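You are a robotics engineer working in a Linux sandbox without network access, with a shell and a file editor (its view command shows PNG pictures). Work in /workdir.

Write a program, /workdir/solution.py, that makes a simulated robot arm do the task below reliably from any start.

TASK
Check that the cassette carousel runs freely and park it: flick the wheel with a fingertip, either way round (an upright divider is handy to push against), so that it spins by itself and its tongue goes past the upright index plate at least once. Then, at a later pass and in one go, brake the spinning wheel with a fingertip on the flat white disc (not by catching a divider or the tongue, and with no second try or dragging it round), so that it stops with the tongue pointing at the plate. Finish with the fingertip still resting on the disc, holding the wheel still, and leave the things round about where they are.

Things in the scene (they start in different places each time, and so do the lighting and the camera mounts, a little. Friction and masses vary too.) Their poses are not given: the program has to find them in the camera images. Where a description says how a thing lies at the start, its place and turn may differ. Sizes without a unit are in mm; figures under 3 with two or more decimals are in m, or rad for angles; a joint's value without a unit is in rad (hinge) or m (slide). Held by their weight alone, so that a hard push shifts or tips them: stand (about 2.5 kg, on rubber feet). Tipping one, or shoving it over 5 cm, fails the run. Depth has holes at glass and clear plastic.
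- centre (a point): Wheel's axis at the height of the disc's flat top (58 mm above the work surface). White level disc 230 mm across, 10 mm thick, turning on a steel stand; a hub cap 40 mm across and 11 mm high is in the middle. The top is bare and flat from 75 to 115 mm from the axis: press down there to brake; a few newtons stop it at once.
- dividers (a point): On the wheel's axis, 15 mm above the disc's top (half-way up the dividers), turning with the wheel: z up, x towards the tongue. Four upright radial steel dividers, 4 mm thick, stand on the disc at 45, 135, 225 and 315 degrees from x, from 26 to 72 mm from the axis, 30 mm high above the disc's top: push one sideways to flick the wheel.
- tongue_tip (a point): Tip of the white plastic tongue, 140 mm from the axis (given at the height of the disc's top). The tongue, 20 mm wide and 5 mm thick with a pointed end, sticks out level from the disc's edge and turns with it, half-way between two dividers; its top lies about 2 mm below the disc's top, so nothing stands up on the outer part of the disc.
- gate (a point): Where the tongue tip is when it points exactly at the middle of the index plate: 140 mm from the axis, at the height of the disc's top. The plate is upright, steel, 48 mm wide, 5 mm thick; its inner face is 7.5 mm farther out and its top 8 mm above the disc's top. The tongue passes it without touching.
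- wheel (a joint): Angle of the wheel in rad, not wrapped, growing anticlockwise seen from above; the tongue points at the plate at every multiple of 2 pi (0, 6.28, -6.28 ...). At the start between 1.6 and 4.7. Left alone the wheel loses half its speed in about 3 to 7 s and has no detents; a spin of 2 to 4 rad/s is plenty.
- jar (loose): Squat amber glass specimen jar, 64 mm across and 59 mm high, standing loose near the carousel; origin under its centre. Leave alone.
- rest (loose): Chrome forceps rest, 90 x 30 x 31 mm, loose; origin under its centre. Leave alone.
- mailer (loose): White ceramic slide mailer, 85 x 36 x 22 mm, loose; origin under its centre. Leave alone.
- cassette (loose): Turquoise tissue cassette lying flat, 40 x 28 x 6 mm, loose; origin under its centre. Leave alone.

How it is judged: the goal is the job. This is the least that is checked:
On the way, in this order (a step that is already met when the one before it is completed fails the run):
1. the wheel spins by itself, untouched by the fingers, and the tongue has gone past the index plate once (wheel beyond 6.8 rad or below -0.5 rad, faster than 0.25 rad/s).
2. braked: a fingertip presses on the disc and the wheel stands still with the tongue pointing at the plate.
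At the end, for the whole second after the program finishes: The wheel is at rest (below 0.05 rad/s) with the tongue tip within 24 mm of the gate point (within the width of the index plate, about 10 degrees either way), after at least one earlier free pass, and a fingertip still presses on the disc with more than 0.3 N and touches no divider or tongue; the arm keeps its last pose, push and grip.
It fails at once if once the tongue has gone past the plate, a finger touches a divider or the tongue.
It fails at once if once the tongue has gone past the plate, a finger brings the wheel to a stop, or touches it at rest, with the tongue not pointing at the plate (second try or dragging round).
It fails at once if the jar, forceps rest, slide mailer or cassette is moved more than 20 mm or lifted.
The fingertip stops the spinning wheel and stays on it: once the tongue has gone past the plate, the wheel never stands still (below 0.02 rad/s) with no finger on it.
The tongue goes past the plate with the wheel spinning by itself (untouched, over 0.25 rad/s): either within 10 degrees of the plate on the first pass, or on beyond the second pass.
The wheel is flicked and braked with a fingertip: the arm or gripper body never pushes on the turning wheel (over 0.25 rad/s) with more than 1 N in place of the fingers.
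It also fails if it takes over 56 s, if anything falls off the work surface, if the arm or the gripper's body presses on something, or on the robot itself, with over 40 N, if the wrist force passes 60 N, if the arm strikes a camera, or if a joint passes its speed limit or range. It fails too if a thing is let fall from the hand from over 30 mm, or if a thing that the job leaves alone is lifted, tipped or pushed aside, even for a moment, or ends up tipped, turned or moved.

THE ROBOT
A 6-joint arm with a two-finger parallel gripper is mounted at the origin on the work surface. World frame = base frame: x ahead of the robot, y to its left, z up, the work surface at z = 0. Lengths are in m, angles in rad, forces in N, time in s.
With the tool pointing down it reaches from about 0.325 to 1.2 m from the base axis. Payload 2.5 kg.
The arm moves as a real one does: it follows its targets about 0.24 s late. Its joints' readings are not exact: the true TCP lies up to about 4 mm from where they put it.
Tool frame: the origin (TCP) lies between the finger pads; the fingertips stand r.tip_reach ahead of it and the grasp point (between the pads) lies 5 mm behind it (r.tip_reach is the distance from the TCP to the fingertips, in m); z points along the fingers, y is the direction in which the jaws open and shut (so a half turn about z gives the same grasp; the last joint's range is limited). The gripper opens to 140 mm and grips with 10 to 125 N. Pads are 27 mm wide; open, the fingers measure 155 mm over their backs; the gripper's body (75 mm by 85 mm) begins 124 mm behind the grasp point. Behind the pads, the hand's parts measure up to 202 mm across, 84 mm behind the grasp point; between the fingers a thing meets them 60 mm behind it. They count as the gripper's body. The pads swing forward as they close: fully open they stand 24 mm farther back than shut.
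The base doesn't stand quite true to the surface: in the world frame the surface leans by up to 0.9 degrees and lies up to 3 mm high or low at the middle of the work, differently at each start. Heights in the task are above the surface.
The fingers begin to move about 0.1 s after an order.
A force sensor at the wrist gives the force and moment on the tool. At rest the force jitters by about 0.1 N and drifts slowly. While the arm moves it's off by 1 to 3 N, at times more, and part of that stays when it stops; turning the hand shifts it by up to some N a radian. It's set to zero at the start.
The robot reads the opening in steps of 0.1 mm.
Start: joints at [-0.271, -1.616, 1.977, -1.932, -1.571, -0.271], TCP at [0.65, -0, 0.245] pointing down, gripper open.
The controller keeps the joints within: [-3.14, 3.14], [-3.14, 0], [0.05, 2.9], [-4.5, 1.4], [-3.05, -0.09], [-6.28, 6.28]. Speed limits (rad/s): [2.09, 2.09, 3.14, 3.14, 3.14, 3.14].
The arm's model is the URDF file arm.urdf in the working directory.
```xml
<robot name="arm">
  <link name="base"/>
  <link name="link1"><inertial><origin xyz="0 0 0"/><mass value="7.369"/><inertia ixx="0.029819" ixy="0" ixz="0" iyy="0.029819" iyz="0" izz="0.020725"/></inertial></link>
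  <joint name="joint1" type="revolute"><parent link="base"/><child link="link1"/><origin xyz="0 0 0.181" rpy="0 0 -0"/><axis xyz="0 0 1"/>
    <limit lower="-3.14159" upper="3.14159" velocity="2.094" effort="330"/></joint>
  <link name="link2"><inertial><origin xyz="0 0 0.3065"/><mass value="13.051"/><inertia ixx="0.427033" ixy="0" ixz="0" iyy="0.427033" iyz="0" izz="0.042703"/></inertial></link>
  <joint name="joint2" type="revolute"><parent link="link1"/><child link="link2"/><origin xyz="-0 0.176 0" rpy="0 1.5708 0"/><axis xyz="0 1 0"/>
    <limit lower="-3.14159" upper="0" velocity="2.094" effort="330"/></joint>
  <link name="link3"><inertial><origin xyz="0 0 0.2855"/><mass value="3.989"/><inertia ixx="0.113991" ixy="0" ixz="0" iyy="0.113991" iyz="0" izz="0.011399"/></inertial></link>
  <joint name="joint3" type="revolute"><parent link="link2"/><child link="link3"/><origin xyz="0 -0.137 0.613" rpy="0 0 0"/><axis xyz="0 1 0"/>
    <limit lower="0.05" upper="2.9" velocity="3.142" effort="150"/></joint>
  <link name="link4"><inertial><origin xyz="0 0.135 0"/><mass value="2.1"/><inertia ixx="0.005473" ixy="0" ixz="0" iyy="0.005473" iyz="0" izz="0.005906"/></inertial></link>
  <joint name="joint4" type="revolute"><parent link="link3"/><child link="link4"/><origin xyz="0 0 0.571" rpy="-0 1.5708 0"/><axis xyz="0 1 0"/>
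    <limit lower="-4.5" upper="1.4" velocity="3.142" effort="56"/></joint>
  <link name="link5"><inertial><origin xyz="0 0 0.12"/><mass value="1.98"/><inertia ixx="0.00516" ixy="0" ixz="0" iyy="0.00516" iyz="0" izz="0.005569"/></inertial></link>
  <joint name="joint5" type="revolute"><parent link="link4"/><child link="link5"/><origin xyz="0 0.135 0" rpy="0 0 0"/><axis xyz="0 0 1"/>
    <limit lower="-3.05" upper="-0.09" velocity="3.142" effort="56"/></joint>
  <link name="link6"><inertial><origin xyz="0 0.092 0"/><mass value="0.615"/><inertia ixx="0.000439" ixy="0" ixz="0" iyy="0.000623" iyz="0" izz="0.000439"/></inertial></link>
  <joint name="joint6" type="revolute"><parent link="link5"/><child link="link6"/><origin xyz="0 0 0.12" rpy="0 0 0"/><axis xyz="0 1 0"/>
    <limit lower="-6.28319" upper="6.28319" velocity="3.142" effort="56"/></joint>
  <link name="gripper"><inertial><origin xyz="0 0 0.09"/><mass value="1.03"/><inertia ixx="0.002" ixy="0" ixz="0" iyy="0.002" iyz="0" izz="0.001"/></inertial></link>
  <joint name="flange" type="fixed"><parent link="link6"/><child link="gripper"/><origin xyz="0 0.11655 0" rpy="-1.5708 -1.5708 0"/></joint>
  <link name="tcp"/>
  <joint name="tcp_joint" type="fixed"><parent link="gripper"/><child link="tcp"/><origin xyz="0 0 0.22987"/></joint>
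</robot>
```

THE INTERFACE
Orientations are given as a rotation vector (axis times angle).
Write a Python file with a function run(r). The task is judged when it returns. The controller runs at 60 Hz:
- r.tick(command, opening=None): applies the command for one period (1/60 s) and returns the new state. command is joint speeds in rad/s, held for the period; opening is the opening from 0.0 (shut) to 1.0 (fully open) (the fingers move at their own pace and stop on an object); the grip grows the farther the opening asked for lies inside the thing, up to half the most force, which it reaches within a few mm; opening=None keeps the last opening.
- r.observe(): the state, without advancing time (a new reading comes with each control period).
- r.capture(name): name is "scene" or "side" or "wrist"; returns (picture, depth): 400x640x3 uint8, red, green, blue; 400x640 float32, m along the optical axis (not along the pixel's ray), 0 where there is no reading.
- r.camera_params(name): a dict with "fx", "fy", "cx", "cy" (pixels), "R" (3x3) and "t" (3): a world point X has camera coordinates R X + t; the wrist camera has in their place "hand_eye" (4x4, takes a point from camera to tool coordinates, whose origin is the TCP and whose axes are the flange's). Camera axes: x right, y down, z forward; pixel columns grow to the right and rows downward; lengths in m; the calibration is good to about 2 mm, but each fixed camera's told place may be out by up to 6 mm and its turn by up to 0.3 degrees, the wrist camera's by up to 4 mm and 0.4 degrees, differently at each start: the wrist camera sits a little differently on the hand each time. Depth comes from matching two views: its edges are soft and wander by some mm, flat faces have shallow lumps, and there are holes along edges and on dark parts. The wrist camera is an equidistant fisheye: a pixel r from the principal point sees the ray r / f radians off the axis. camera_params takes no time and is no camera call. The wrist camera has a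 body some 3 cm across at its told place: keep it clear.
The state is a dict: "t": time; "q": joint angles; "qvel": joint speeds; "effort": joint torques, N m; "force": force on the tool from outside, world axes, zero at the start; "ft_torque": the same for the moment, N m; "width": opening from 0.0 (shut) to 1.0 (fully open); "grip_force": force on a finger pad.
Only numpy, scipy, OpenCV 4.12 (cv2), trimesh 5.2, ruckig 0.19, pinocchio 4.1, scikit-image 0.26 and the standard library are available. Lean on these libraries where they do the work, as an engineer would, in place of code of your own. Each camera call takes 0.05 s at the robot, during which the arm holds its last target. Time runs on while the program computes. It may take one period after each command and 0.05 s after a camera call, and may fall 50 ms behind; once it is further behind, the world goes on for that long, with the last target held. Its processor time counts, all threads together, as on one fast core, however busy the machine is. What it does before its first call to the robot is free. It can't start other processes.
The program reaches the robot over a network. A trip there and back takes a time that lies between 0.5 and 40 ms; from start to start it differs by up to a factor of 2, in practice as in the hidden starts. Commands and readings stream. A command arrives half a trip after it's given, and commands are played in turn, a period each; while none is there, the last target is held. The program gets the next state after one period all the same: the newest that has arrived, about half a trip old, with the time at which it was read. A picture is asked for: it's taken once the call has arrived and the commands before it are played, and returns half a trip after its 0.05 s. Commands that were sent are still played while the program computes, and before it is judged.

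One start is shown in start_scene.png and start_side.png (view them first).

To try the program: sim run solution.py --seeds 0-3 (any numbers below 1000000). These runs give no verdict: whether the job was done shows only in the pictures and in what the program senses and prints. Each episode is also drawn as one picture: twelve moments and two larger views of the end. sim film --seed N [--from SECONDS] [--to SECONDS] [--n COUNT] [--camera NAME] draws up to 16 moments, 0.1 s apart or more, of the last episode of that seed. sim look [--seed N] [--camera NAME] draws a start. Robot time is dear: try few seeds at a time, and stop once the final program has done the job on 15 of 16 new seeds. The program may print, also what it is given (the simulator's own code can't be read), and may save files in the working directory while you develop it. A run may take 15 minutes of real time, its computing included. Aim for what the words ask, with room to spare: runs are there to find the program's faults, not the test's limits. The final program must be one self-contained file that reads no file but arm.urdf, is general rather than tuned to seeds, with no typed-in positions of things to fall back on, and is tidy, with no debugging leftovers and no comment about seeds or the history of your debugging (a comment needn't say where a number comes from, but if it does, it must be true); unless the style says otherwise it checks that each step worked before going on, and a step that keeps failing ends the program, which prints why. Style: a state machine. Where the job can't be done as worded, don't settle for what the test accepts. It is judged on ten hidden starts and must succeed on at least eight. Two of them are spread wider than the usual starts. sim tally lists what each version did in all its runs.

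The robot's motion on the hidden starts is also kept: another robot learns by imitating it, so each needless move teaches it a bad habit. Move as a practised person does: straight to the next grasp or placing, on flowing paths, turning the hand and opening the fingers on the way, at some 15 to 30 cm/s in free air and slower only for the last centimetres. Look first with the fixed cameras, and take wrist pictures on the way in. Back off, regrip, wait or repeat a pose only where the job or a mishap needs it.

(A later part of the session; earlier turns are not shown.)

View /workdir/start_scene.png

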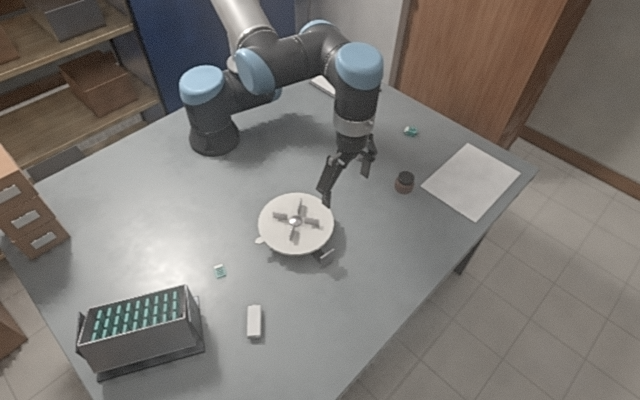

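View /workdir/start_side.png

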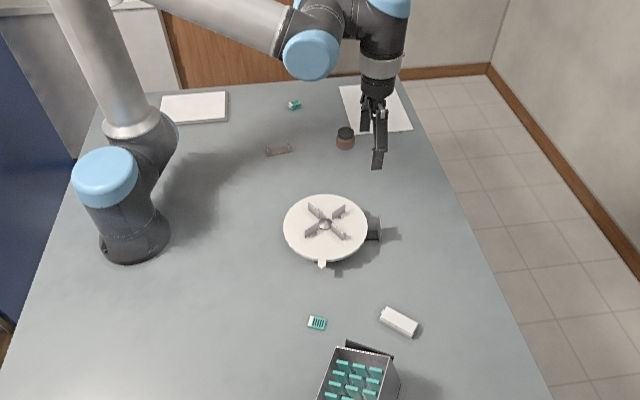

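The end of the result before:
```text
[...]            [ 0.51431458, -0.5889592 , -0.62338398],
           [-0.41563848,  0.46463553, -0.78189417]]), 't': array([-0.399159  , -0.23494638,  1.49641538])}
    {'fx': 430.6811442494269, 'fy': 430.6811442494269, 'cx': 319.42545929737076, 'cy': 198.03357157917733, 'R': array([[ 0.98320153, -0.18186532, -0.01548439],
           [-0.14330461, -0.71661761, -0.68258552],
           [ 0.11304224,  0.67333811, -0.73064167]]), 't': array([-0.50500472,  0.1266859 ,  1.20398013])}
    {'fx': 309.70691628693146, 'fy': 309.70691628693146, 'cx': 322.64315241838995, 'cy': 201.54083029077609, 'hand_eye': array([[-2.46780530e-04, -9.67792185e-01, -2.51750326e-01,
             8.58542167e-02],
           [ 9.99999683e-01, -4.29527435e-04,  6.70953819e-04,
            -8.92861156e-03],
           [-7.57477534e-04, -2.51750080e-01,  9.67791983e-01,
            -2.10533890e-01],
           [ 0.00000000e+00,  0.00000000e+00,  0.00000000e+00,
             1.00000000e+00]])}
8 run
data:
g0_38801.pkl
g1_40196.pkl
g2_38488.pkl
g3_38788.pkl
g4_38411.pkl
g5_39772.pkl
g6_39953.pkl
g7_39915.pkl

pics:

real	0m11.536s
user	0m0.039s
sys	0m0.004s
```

```bash
cd /workdir; cat > dev/v.py <<'E'
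import pickle,glob,cv2,numpy as np
fs=sorted(glob.glob('data/g*.pkl'))
rows=[]
for f in fs:
    d=pickle.load(open(f,'rb'))
    rows.append(np.hstack([d[n][0] for n in('scene','side','wrist')]))
cv2.imwrite('pics/a.png',np.vstack(rows[:4])[...,::-1])
cv2.imwrite('pics/b.png',np.vstack(rows[4:])[...,::-1])
d=pickle.load(open(fs[0],'rb'))
cv2.imwrite('pics/d.png',np.vstack([cv2.applyColorMap(np.uint8((d[n][1]*1000)%128*2),cv2.COLORMAP_JET) for n in('scene','side','wrist')]))
E
python dev/v.py
```

View /workdir/pics/a.png

View /workdir/pics/b.png

View /workdir/pics/d.png

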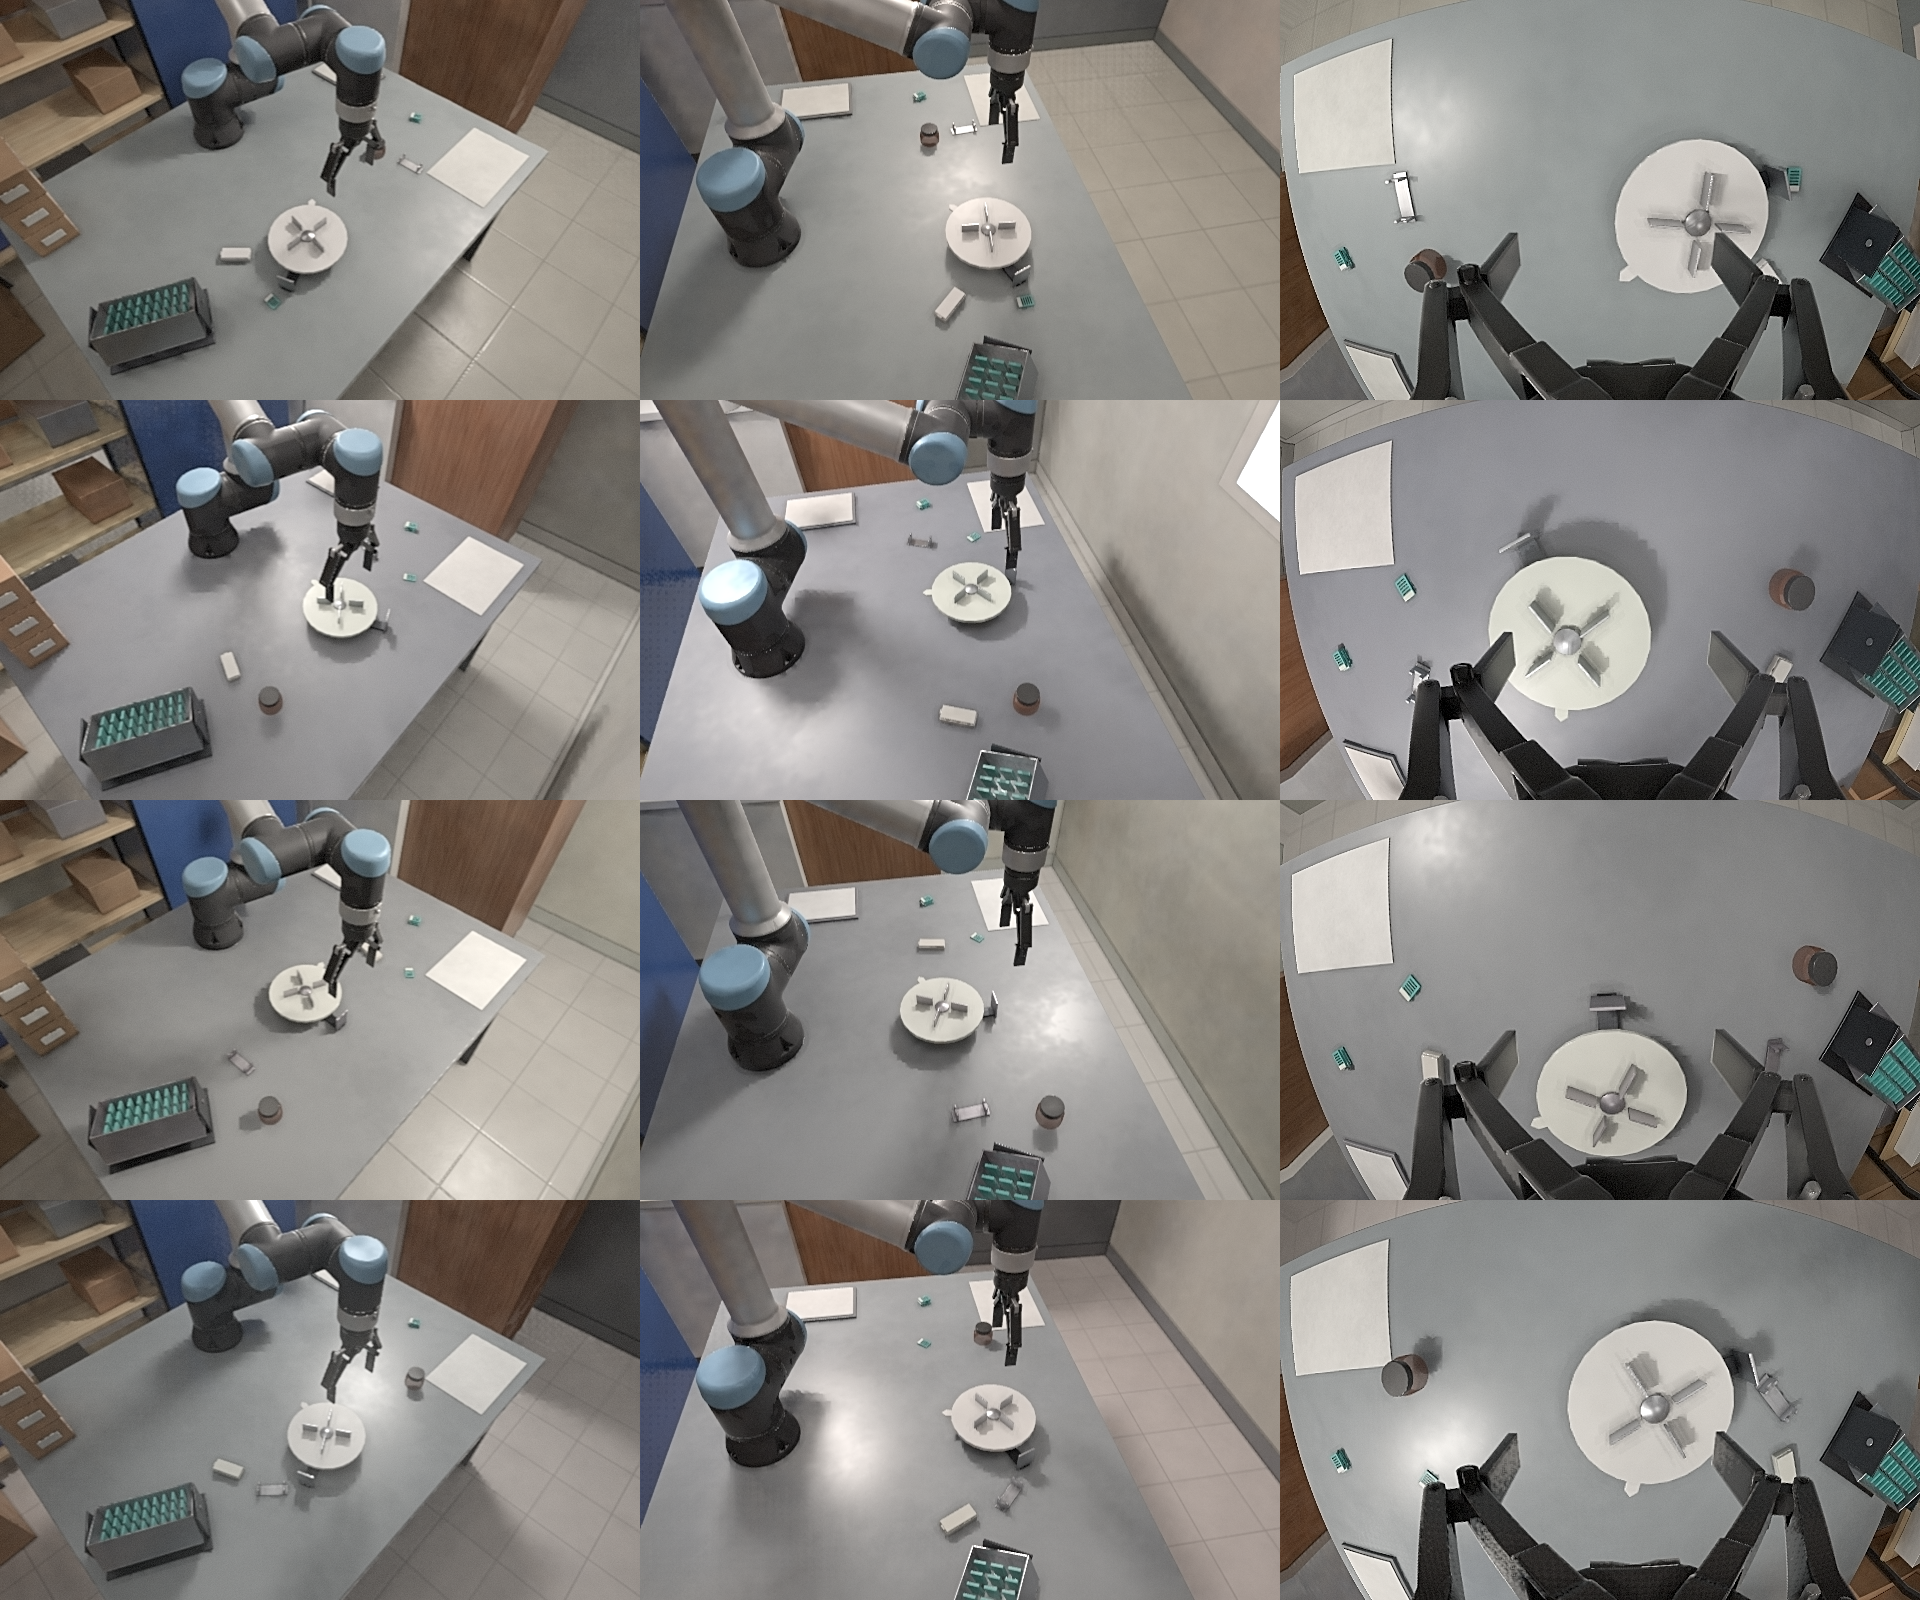

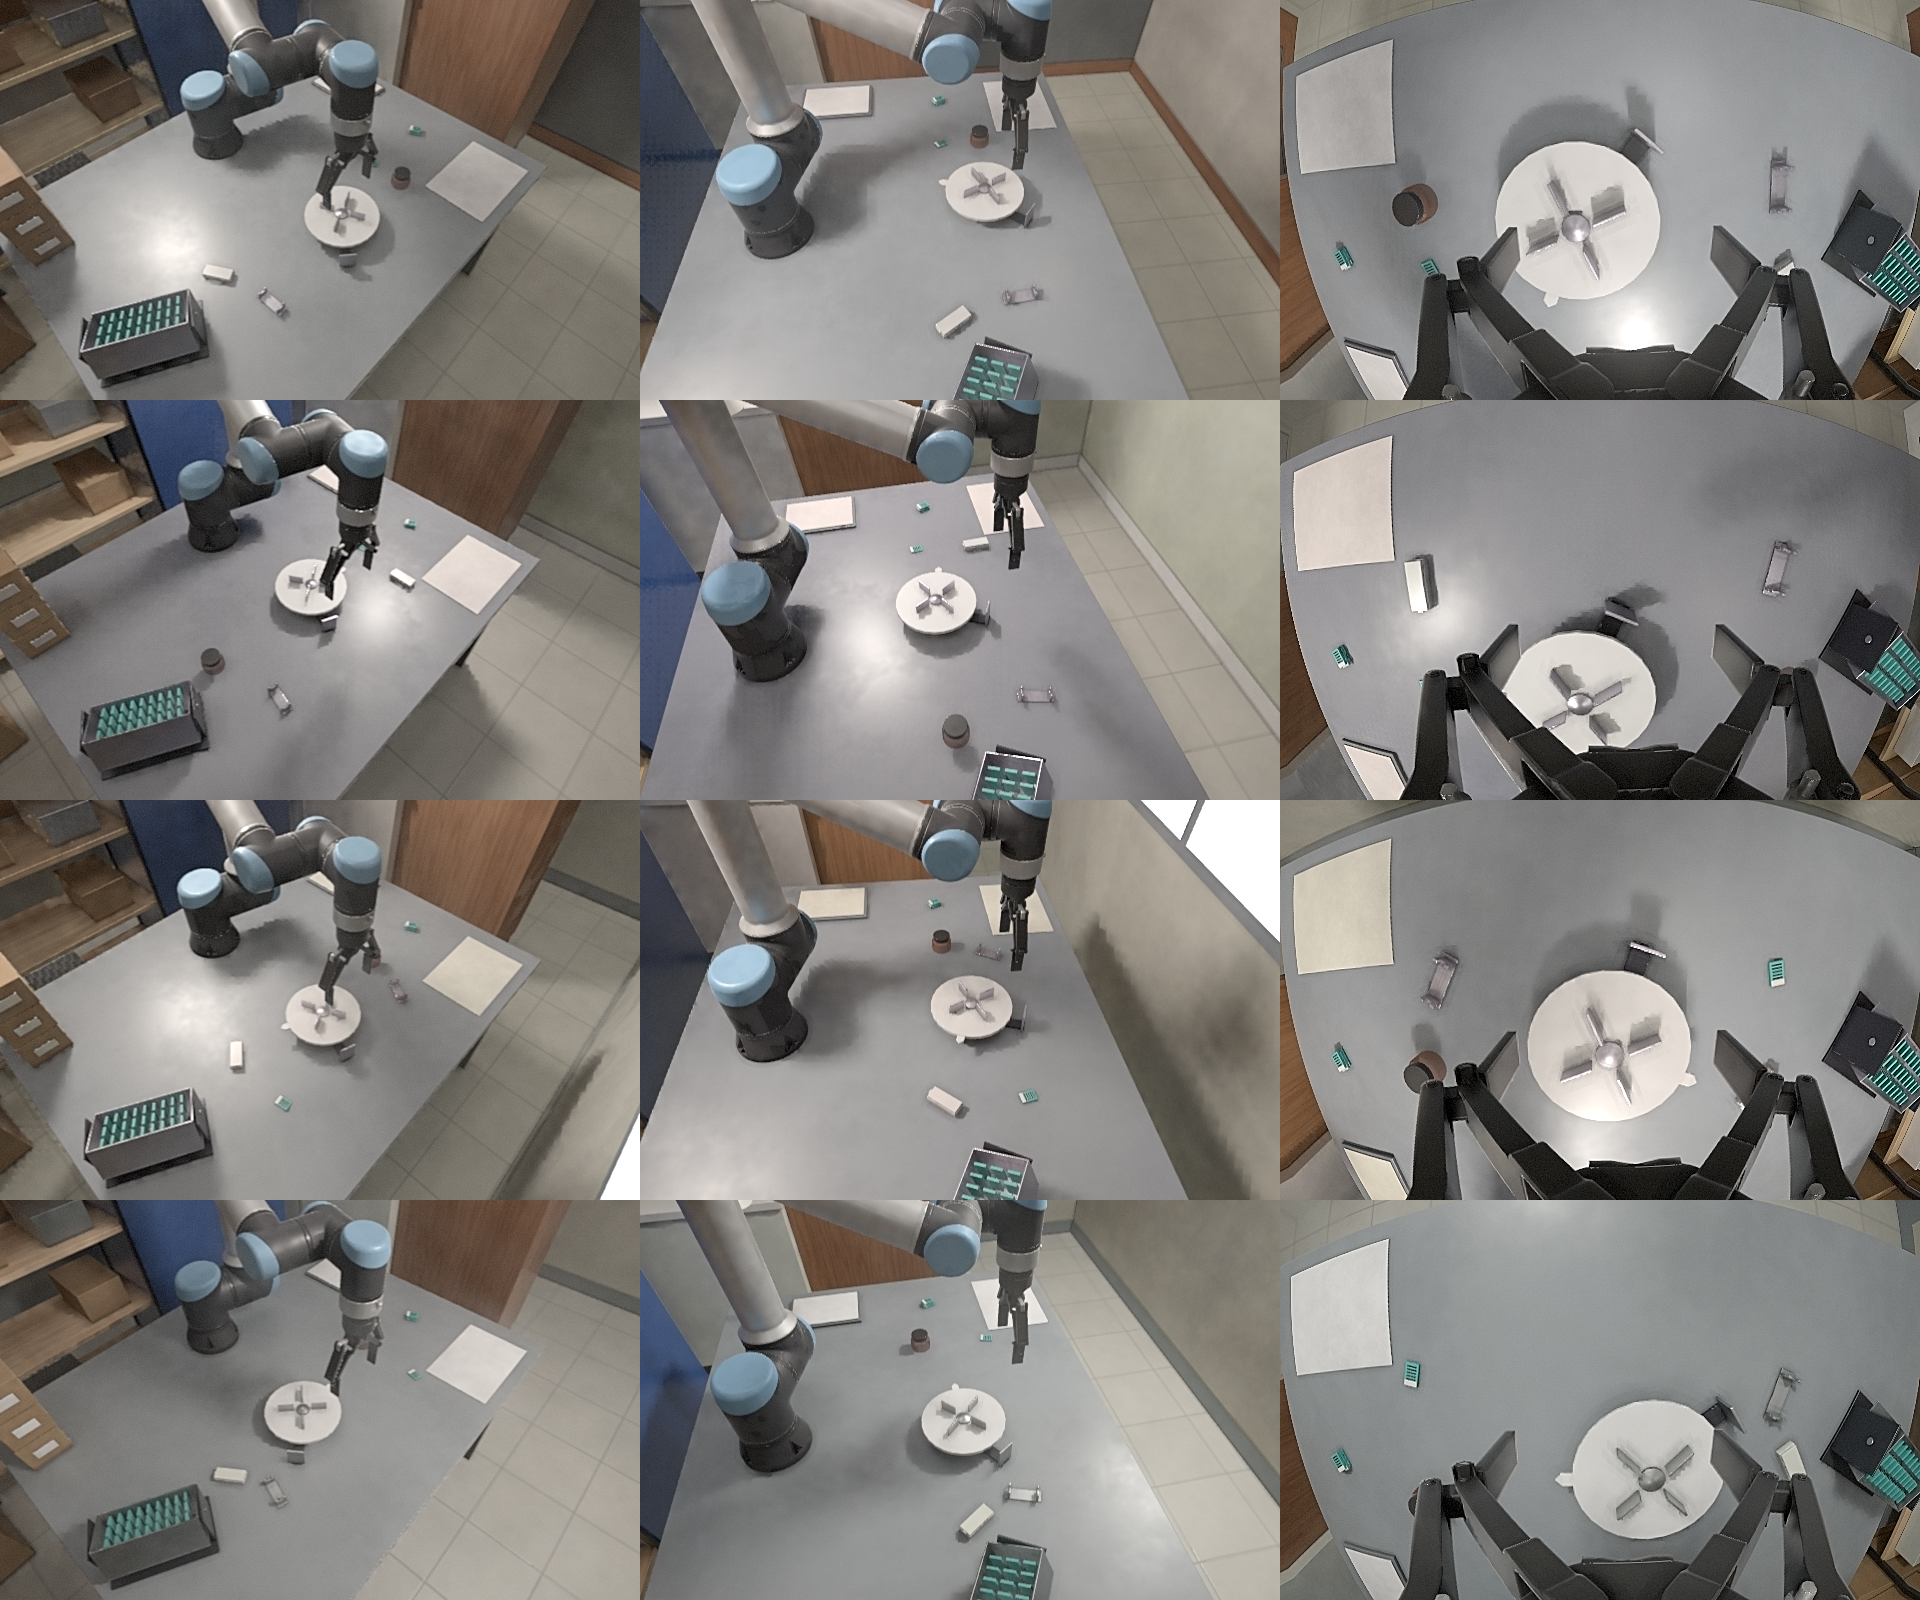

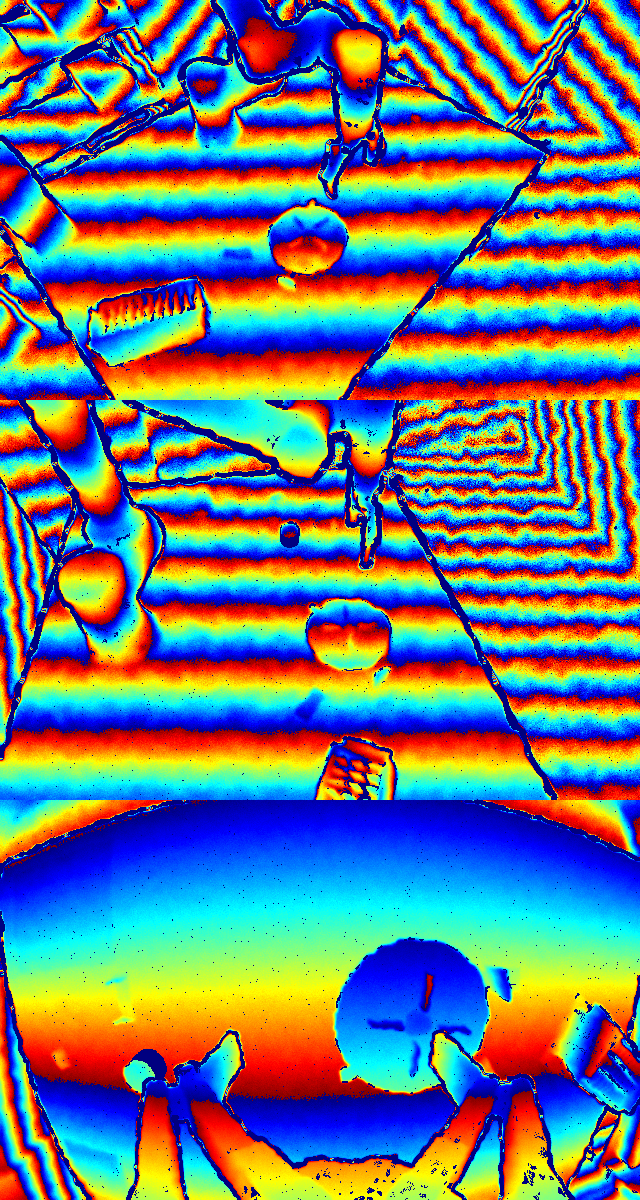

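```bash
cd /workdir; cat > dev/lib.py <<'E'
import numpy as np, cv2, pinocchio as pin
M=pin.buildModelFromUrdf('/workdir/arm.urdf'); D=M.createData(); F=M.getFrameId('tcp')
def fk(q):
    pin.framesForwardKinematics(M,D,np.asarray(q,float)); return D.oMf[F].homogeneous.copy()
def rays(p):
    u,v=np.meshgrid(np.arange(640),np.arange(400))
    x=(u-p['cx'])/p['fx'];y=(v-p['cy'])/p['fy']
    if 'hand_eye' in p:
        a=np.hypot(x,y)+1e-9; k=np.tan(a)/a; x=x*k;y=y*k
    return np.dstack([x,y,np.ones_like(x)])
def pose(p,q):
    if 'hand_eye' in p: return fk(q)@p['hand_eye']
    T=np.eye(4);T[:3,:3]=p['R'].T;T[:3,3]=-p['R'].T@p['t'];return T
def cloud(dep,p,T):
    return (rays(p)*dep[...,None])@T[:3,:3].T+T[:3,3]
def proj(X,p,T):
    c=(X-T[:3,3])@T[:3,:3]
    if 'hand_eye' in p:
        rr=np.hypot(c[...,0],c[...,1])+1e-12;k=np.arctan2(rr,c[...,2])/rr
    else: k=1/c[...,2]
    return (c[...,0]*k*p['fx']+p['cx']).astype('f4'),(c[...,1]*k*p['fy']+p['cy']).astype('f4')
def plane(P,tol):
    A=np.c_[P[:,:2],np.ones(len(P))];k=np.ones(len(P),bool)
    for t in tol:
        c=np.linalg.lstsq(A[k],P[k,2],rcond=None)[0];k=abs(A@c-P[:,2])<t
    return c
def disc(P):
    T=P[(abs(P[:,2])<.025)&(np.hypot(P[:,0],P[:,1])<1.2)][::7]
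    c=plane(T,(.01,.005,.004,.004))
    h=P[:,2]-P[:,:2]@c[:2]-c[2]
    Q=P[(abs(h-.058)<.008)]
    H=np.histogram2d(Q[:,0],Q[:,1],bins=(260,400),range=((0,1.3),(-1,1)))[0]>0
    g=np.hypot(*np.mgrid[-30:31,-30:31])*.005
    K=(g<.115).astype('f4')-(g>.12)*(g<.15)
    S=cv2.filter2D(H.astype('f4'),-1,K.astype('f4'));i,j=np.unravel_index(S.argmax(),S.shape)
    return c,np.array([(i+.5)*.005,(j+.5)*.005-1]),S.max()/(g<.115).sum()
E
cat > dev/v2.py <<'E'
import pickle,glob,sys;sys.path.insert(0,'dev')
from lib import *
rows=[]
for f in sorted(glob.glob('data/g*.pkl')):
    d=pickle.load(open(f,'rb'));row=[]
    for n in('scene','side','wrist'):
        im,dep=d[n];p=d[n+'_p'];T=pose(p,d['s']['q']);C=cloud(dep,p,T);P=C[dep>0]
        c,xy,s=disc(P)
        h=P[:,2]-P[:,:2]@c[:2]-c[2];r=np.hypot(*(P[:,:2]-xy).T)
        k=(r>.08)&(r<.105)&(abs(h-.058)<.01)
        print(f[5:7],n,c.round(4),xy.round(3),round(s,2),'h',np.median(h[k]).round(4),h[k].std().round(4),'z',np.median(P[k,2]).round(4))
        g=np.mgrid[-160:160,-160:160].transpose(1,2,0)*.00115+xy
        X=np.dstack([g,g@c[:2]+c[2]+.058]);u,v=proj(X,p,T)
        row.append(cv2.remap(im,u,v,cv2.INTER_LINEAR)[...,::-1])
        k=(r<.18)&(h<.12)&(h>.004);o=np.argsort(h[k]);I=np.zeros((320,320),'u1');ij=((P[k][o,:2]-xy)/.00115+160).astype(int)
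        I[ij[:,0],ij[:,1]]=h[k][o]*2100
        row.append(cv2.applyColorMap(cv2.dilate(I,np.ones((2,2))),cv2.COLORMAP_JET))
    rows.append(np.hstack(row))
cv2.imwrite('pics/a.png',np.vstack(rows[:5]))
E
python dev/v2.py
```

View /workdir/pics/a.png

```text
g0 scene [0.0028 0.0165 0.0025] [ 0.602 -0.117] 0.84 h 0.0573 0.0032 z 0.0594
g0 side [ 0.0076  0.0119 -0.0032] [ 0.608 -0.117] 0.84 h 0.0583 0.0031 z 0.0581
g0 wrist [ 0.007   0.007  -0.0022] [ 0.602 -0.122] 0.84 h 0.0583 0.001 z 0.0597
g1 scene [-0.0118  0.0027  0.0023] [0.578 0.058] 0.69 h 0.0583 0.0032 z 0.0537
g1 side [-0.0146 -0.0011 -0.0032] [0.582 0.058] 0.81 h 0.0582 0.0034 z 0.0467
g1 wrist [-0.0098  0.0003  0.0102] [0.578 0.058] 0.89 h 0.058 0.001 z 0.0625
g2 scene [ 0.016   0.0033 -0.0144] [ 0.473 -0.002] 0.68 h 0.0573 0.0035 z 0.0505
g2 side [ 0.0156  0.0002 -0.0184] [ 0.478 -0.002] 0.82 h 0.0584 0.0032 z 0.0475
g2 wrist [ 0.0171  0.0073 -0.0101] [ 0.473 -0.002] 0.91 h 0.0587 0.001 z 0.057
g3 scene [-0.005   0.0122  0.0097] [ 0.618 -0.057] 0.83 h 0.0594 0.0032 z 0.0652
g3 side [-0.0051  0.0106  0.0015] [ 0.622 -0.057] 0.83 h 0.0586 0.0031 z 0.056
g3 wrist [0.0024 0.0136 0.0038] [ 0.622 -0.057] 0.93 h 0.0584 0.001 z 0.0631
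g4 scene [-0.0105 -0.0017  0.015 ] [0.592 0.042] 0.75 h 0.0579 0.0033 z 0.0663
g4 side [-0.0123  0.0004  0.0057] [0.592 0.048] 0.79 h 0.0593 0.003 z 0.0577
g4 wrist [-0.0067 -0.0018  0.0057] [0.598 0.048] 0.9 h 0.0583 0.001 z 0.0598
g5 scene [-0.0025  0.0113  0.003 ] [0.468 0.042] 0.57 h 0.0577 0.0035 z 0.0596
g5 side [0.0003 0.0148 0.0058] [0.468 0.038] 0.81 h 0.0588 0.0026 z 0.0649
g5 wrist [ 0.0042  0.0121 -0.0066] [0.473 0.042] 0.76 h 0.0588 0.001 z 0.0546
g6 scene [-0.0091  0.0039  0.0134] [ 0.562 -0.002] 0.72 h 0.0574 0.0031 z 0.0655
g6 side [-0.0067  0.0009  0.0061] [0.562 0.002] 0.78 h 0.0572 0.0036 z 0.0595
g6 wrist [-0.0086  0.0044  0.0131] [ 0.558 -0.002] 0.94 h 0.0582 0.0009 z 0.0664
g7 scene [0.0038 0.0139 0.0015] [ 0.512 -0.057] 0.82 h 0.0575 0.0033 z 0.0601
g7 side [ 0.007   0.0118 -0.0011] [ 0.512 -0.057] 0.85 h 0.0587 0.0029 z 0.0603
g7 wrist [0.0071 0.0106 0.0006] [ 0.518 -0.062] 0.88 h 0.0586 0.0011 z 0.0625
```

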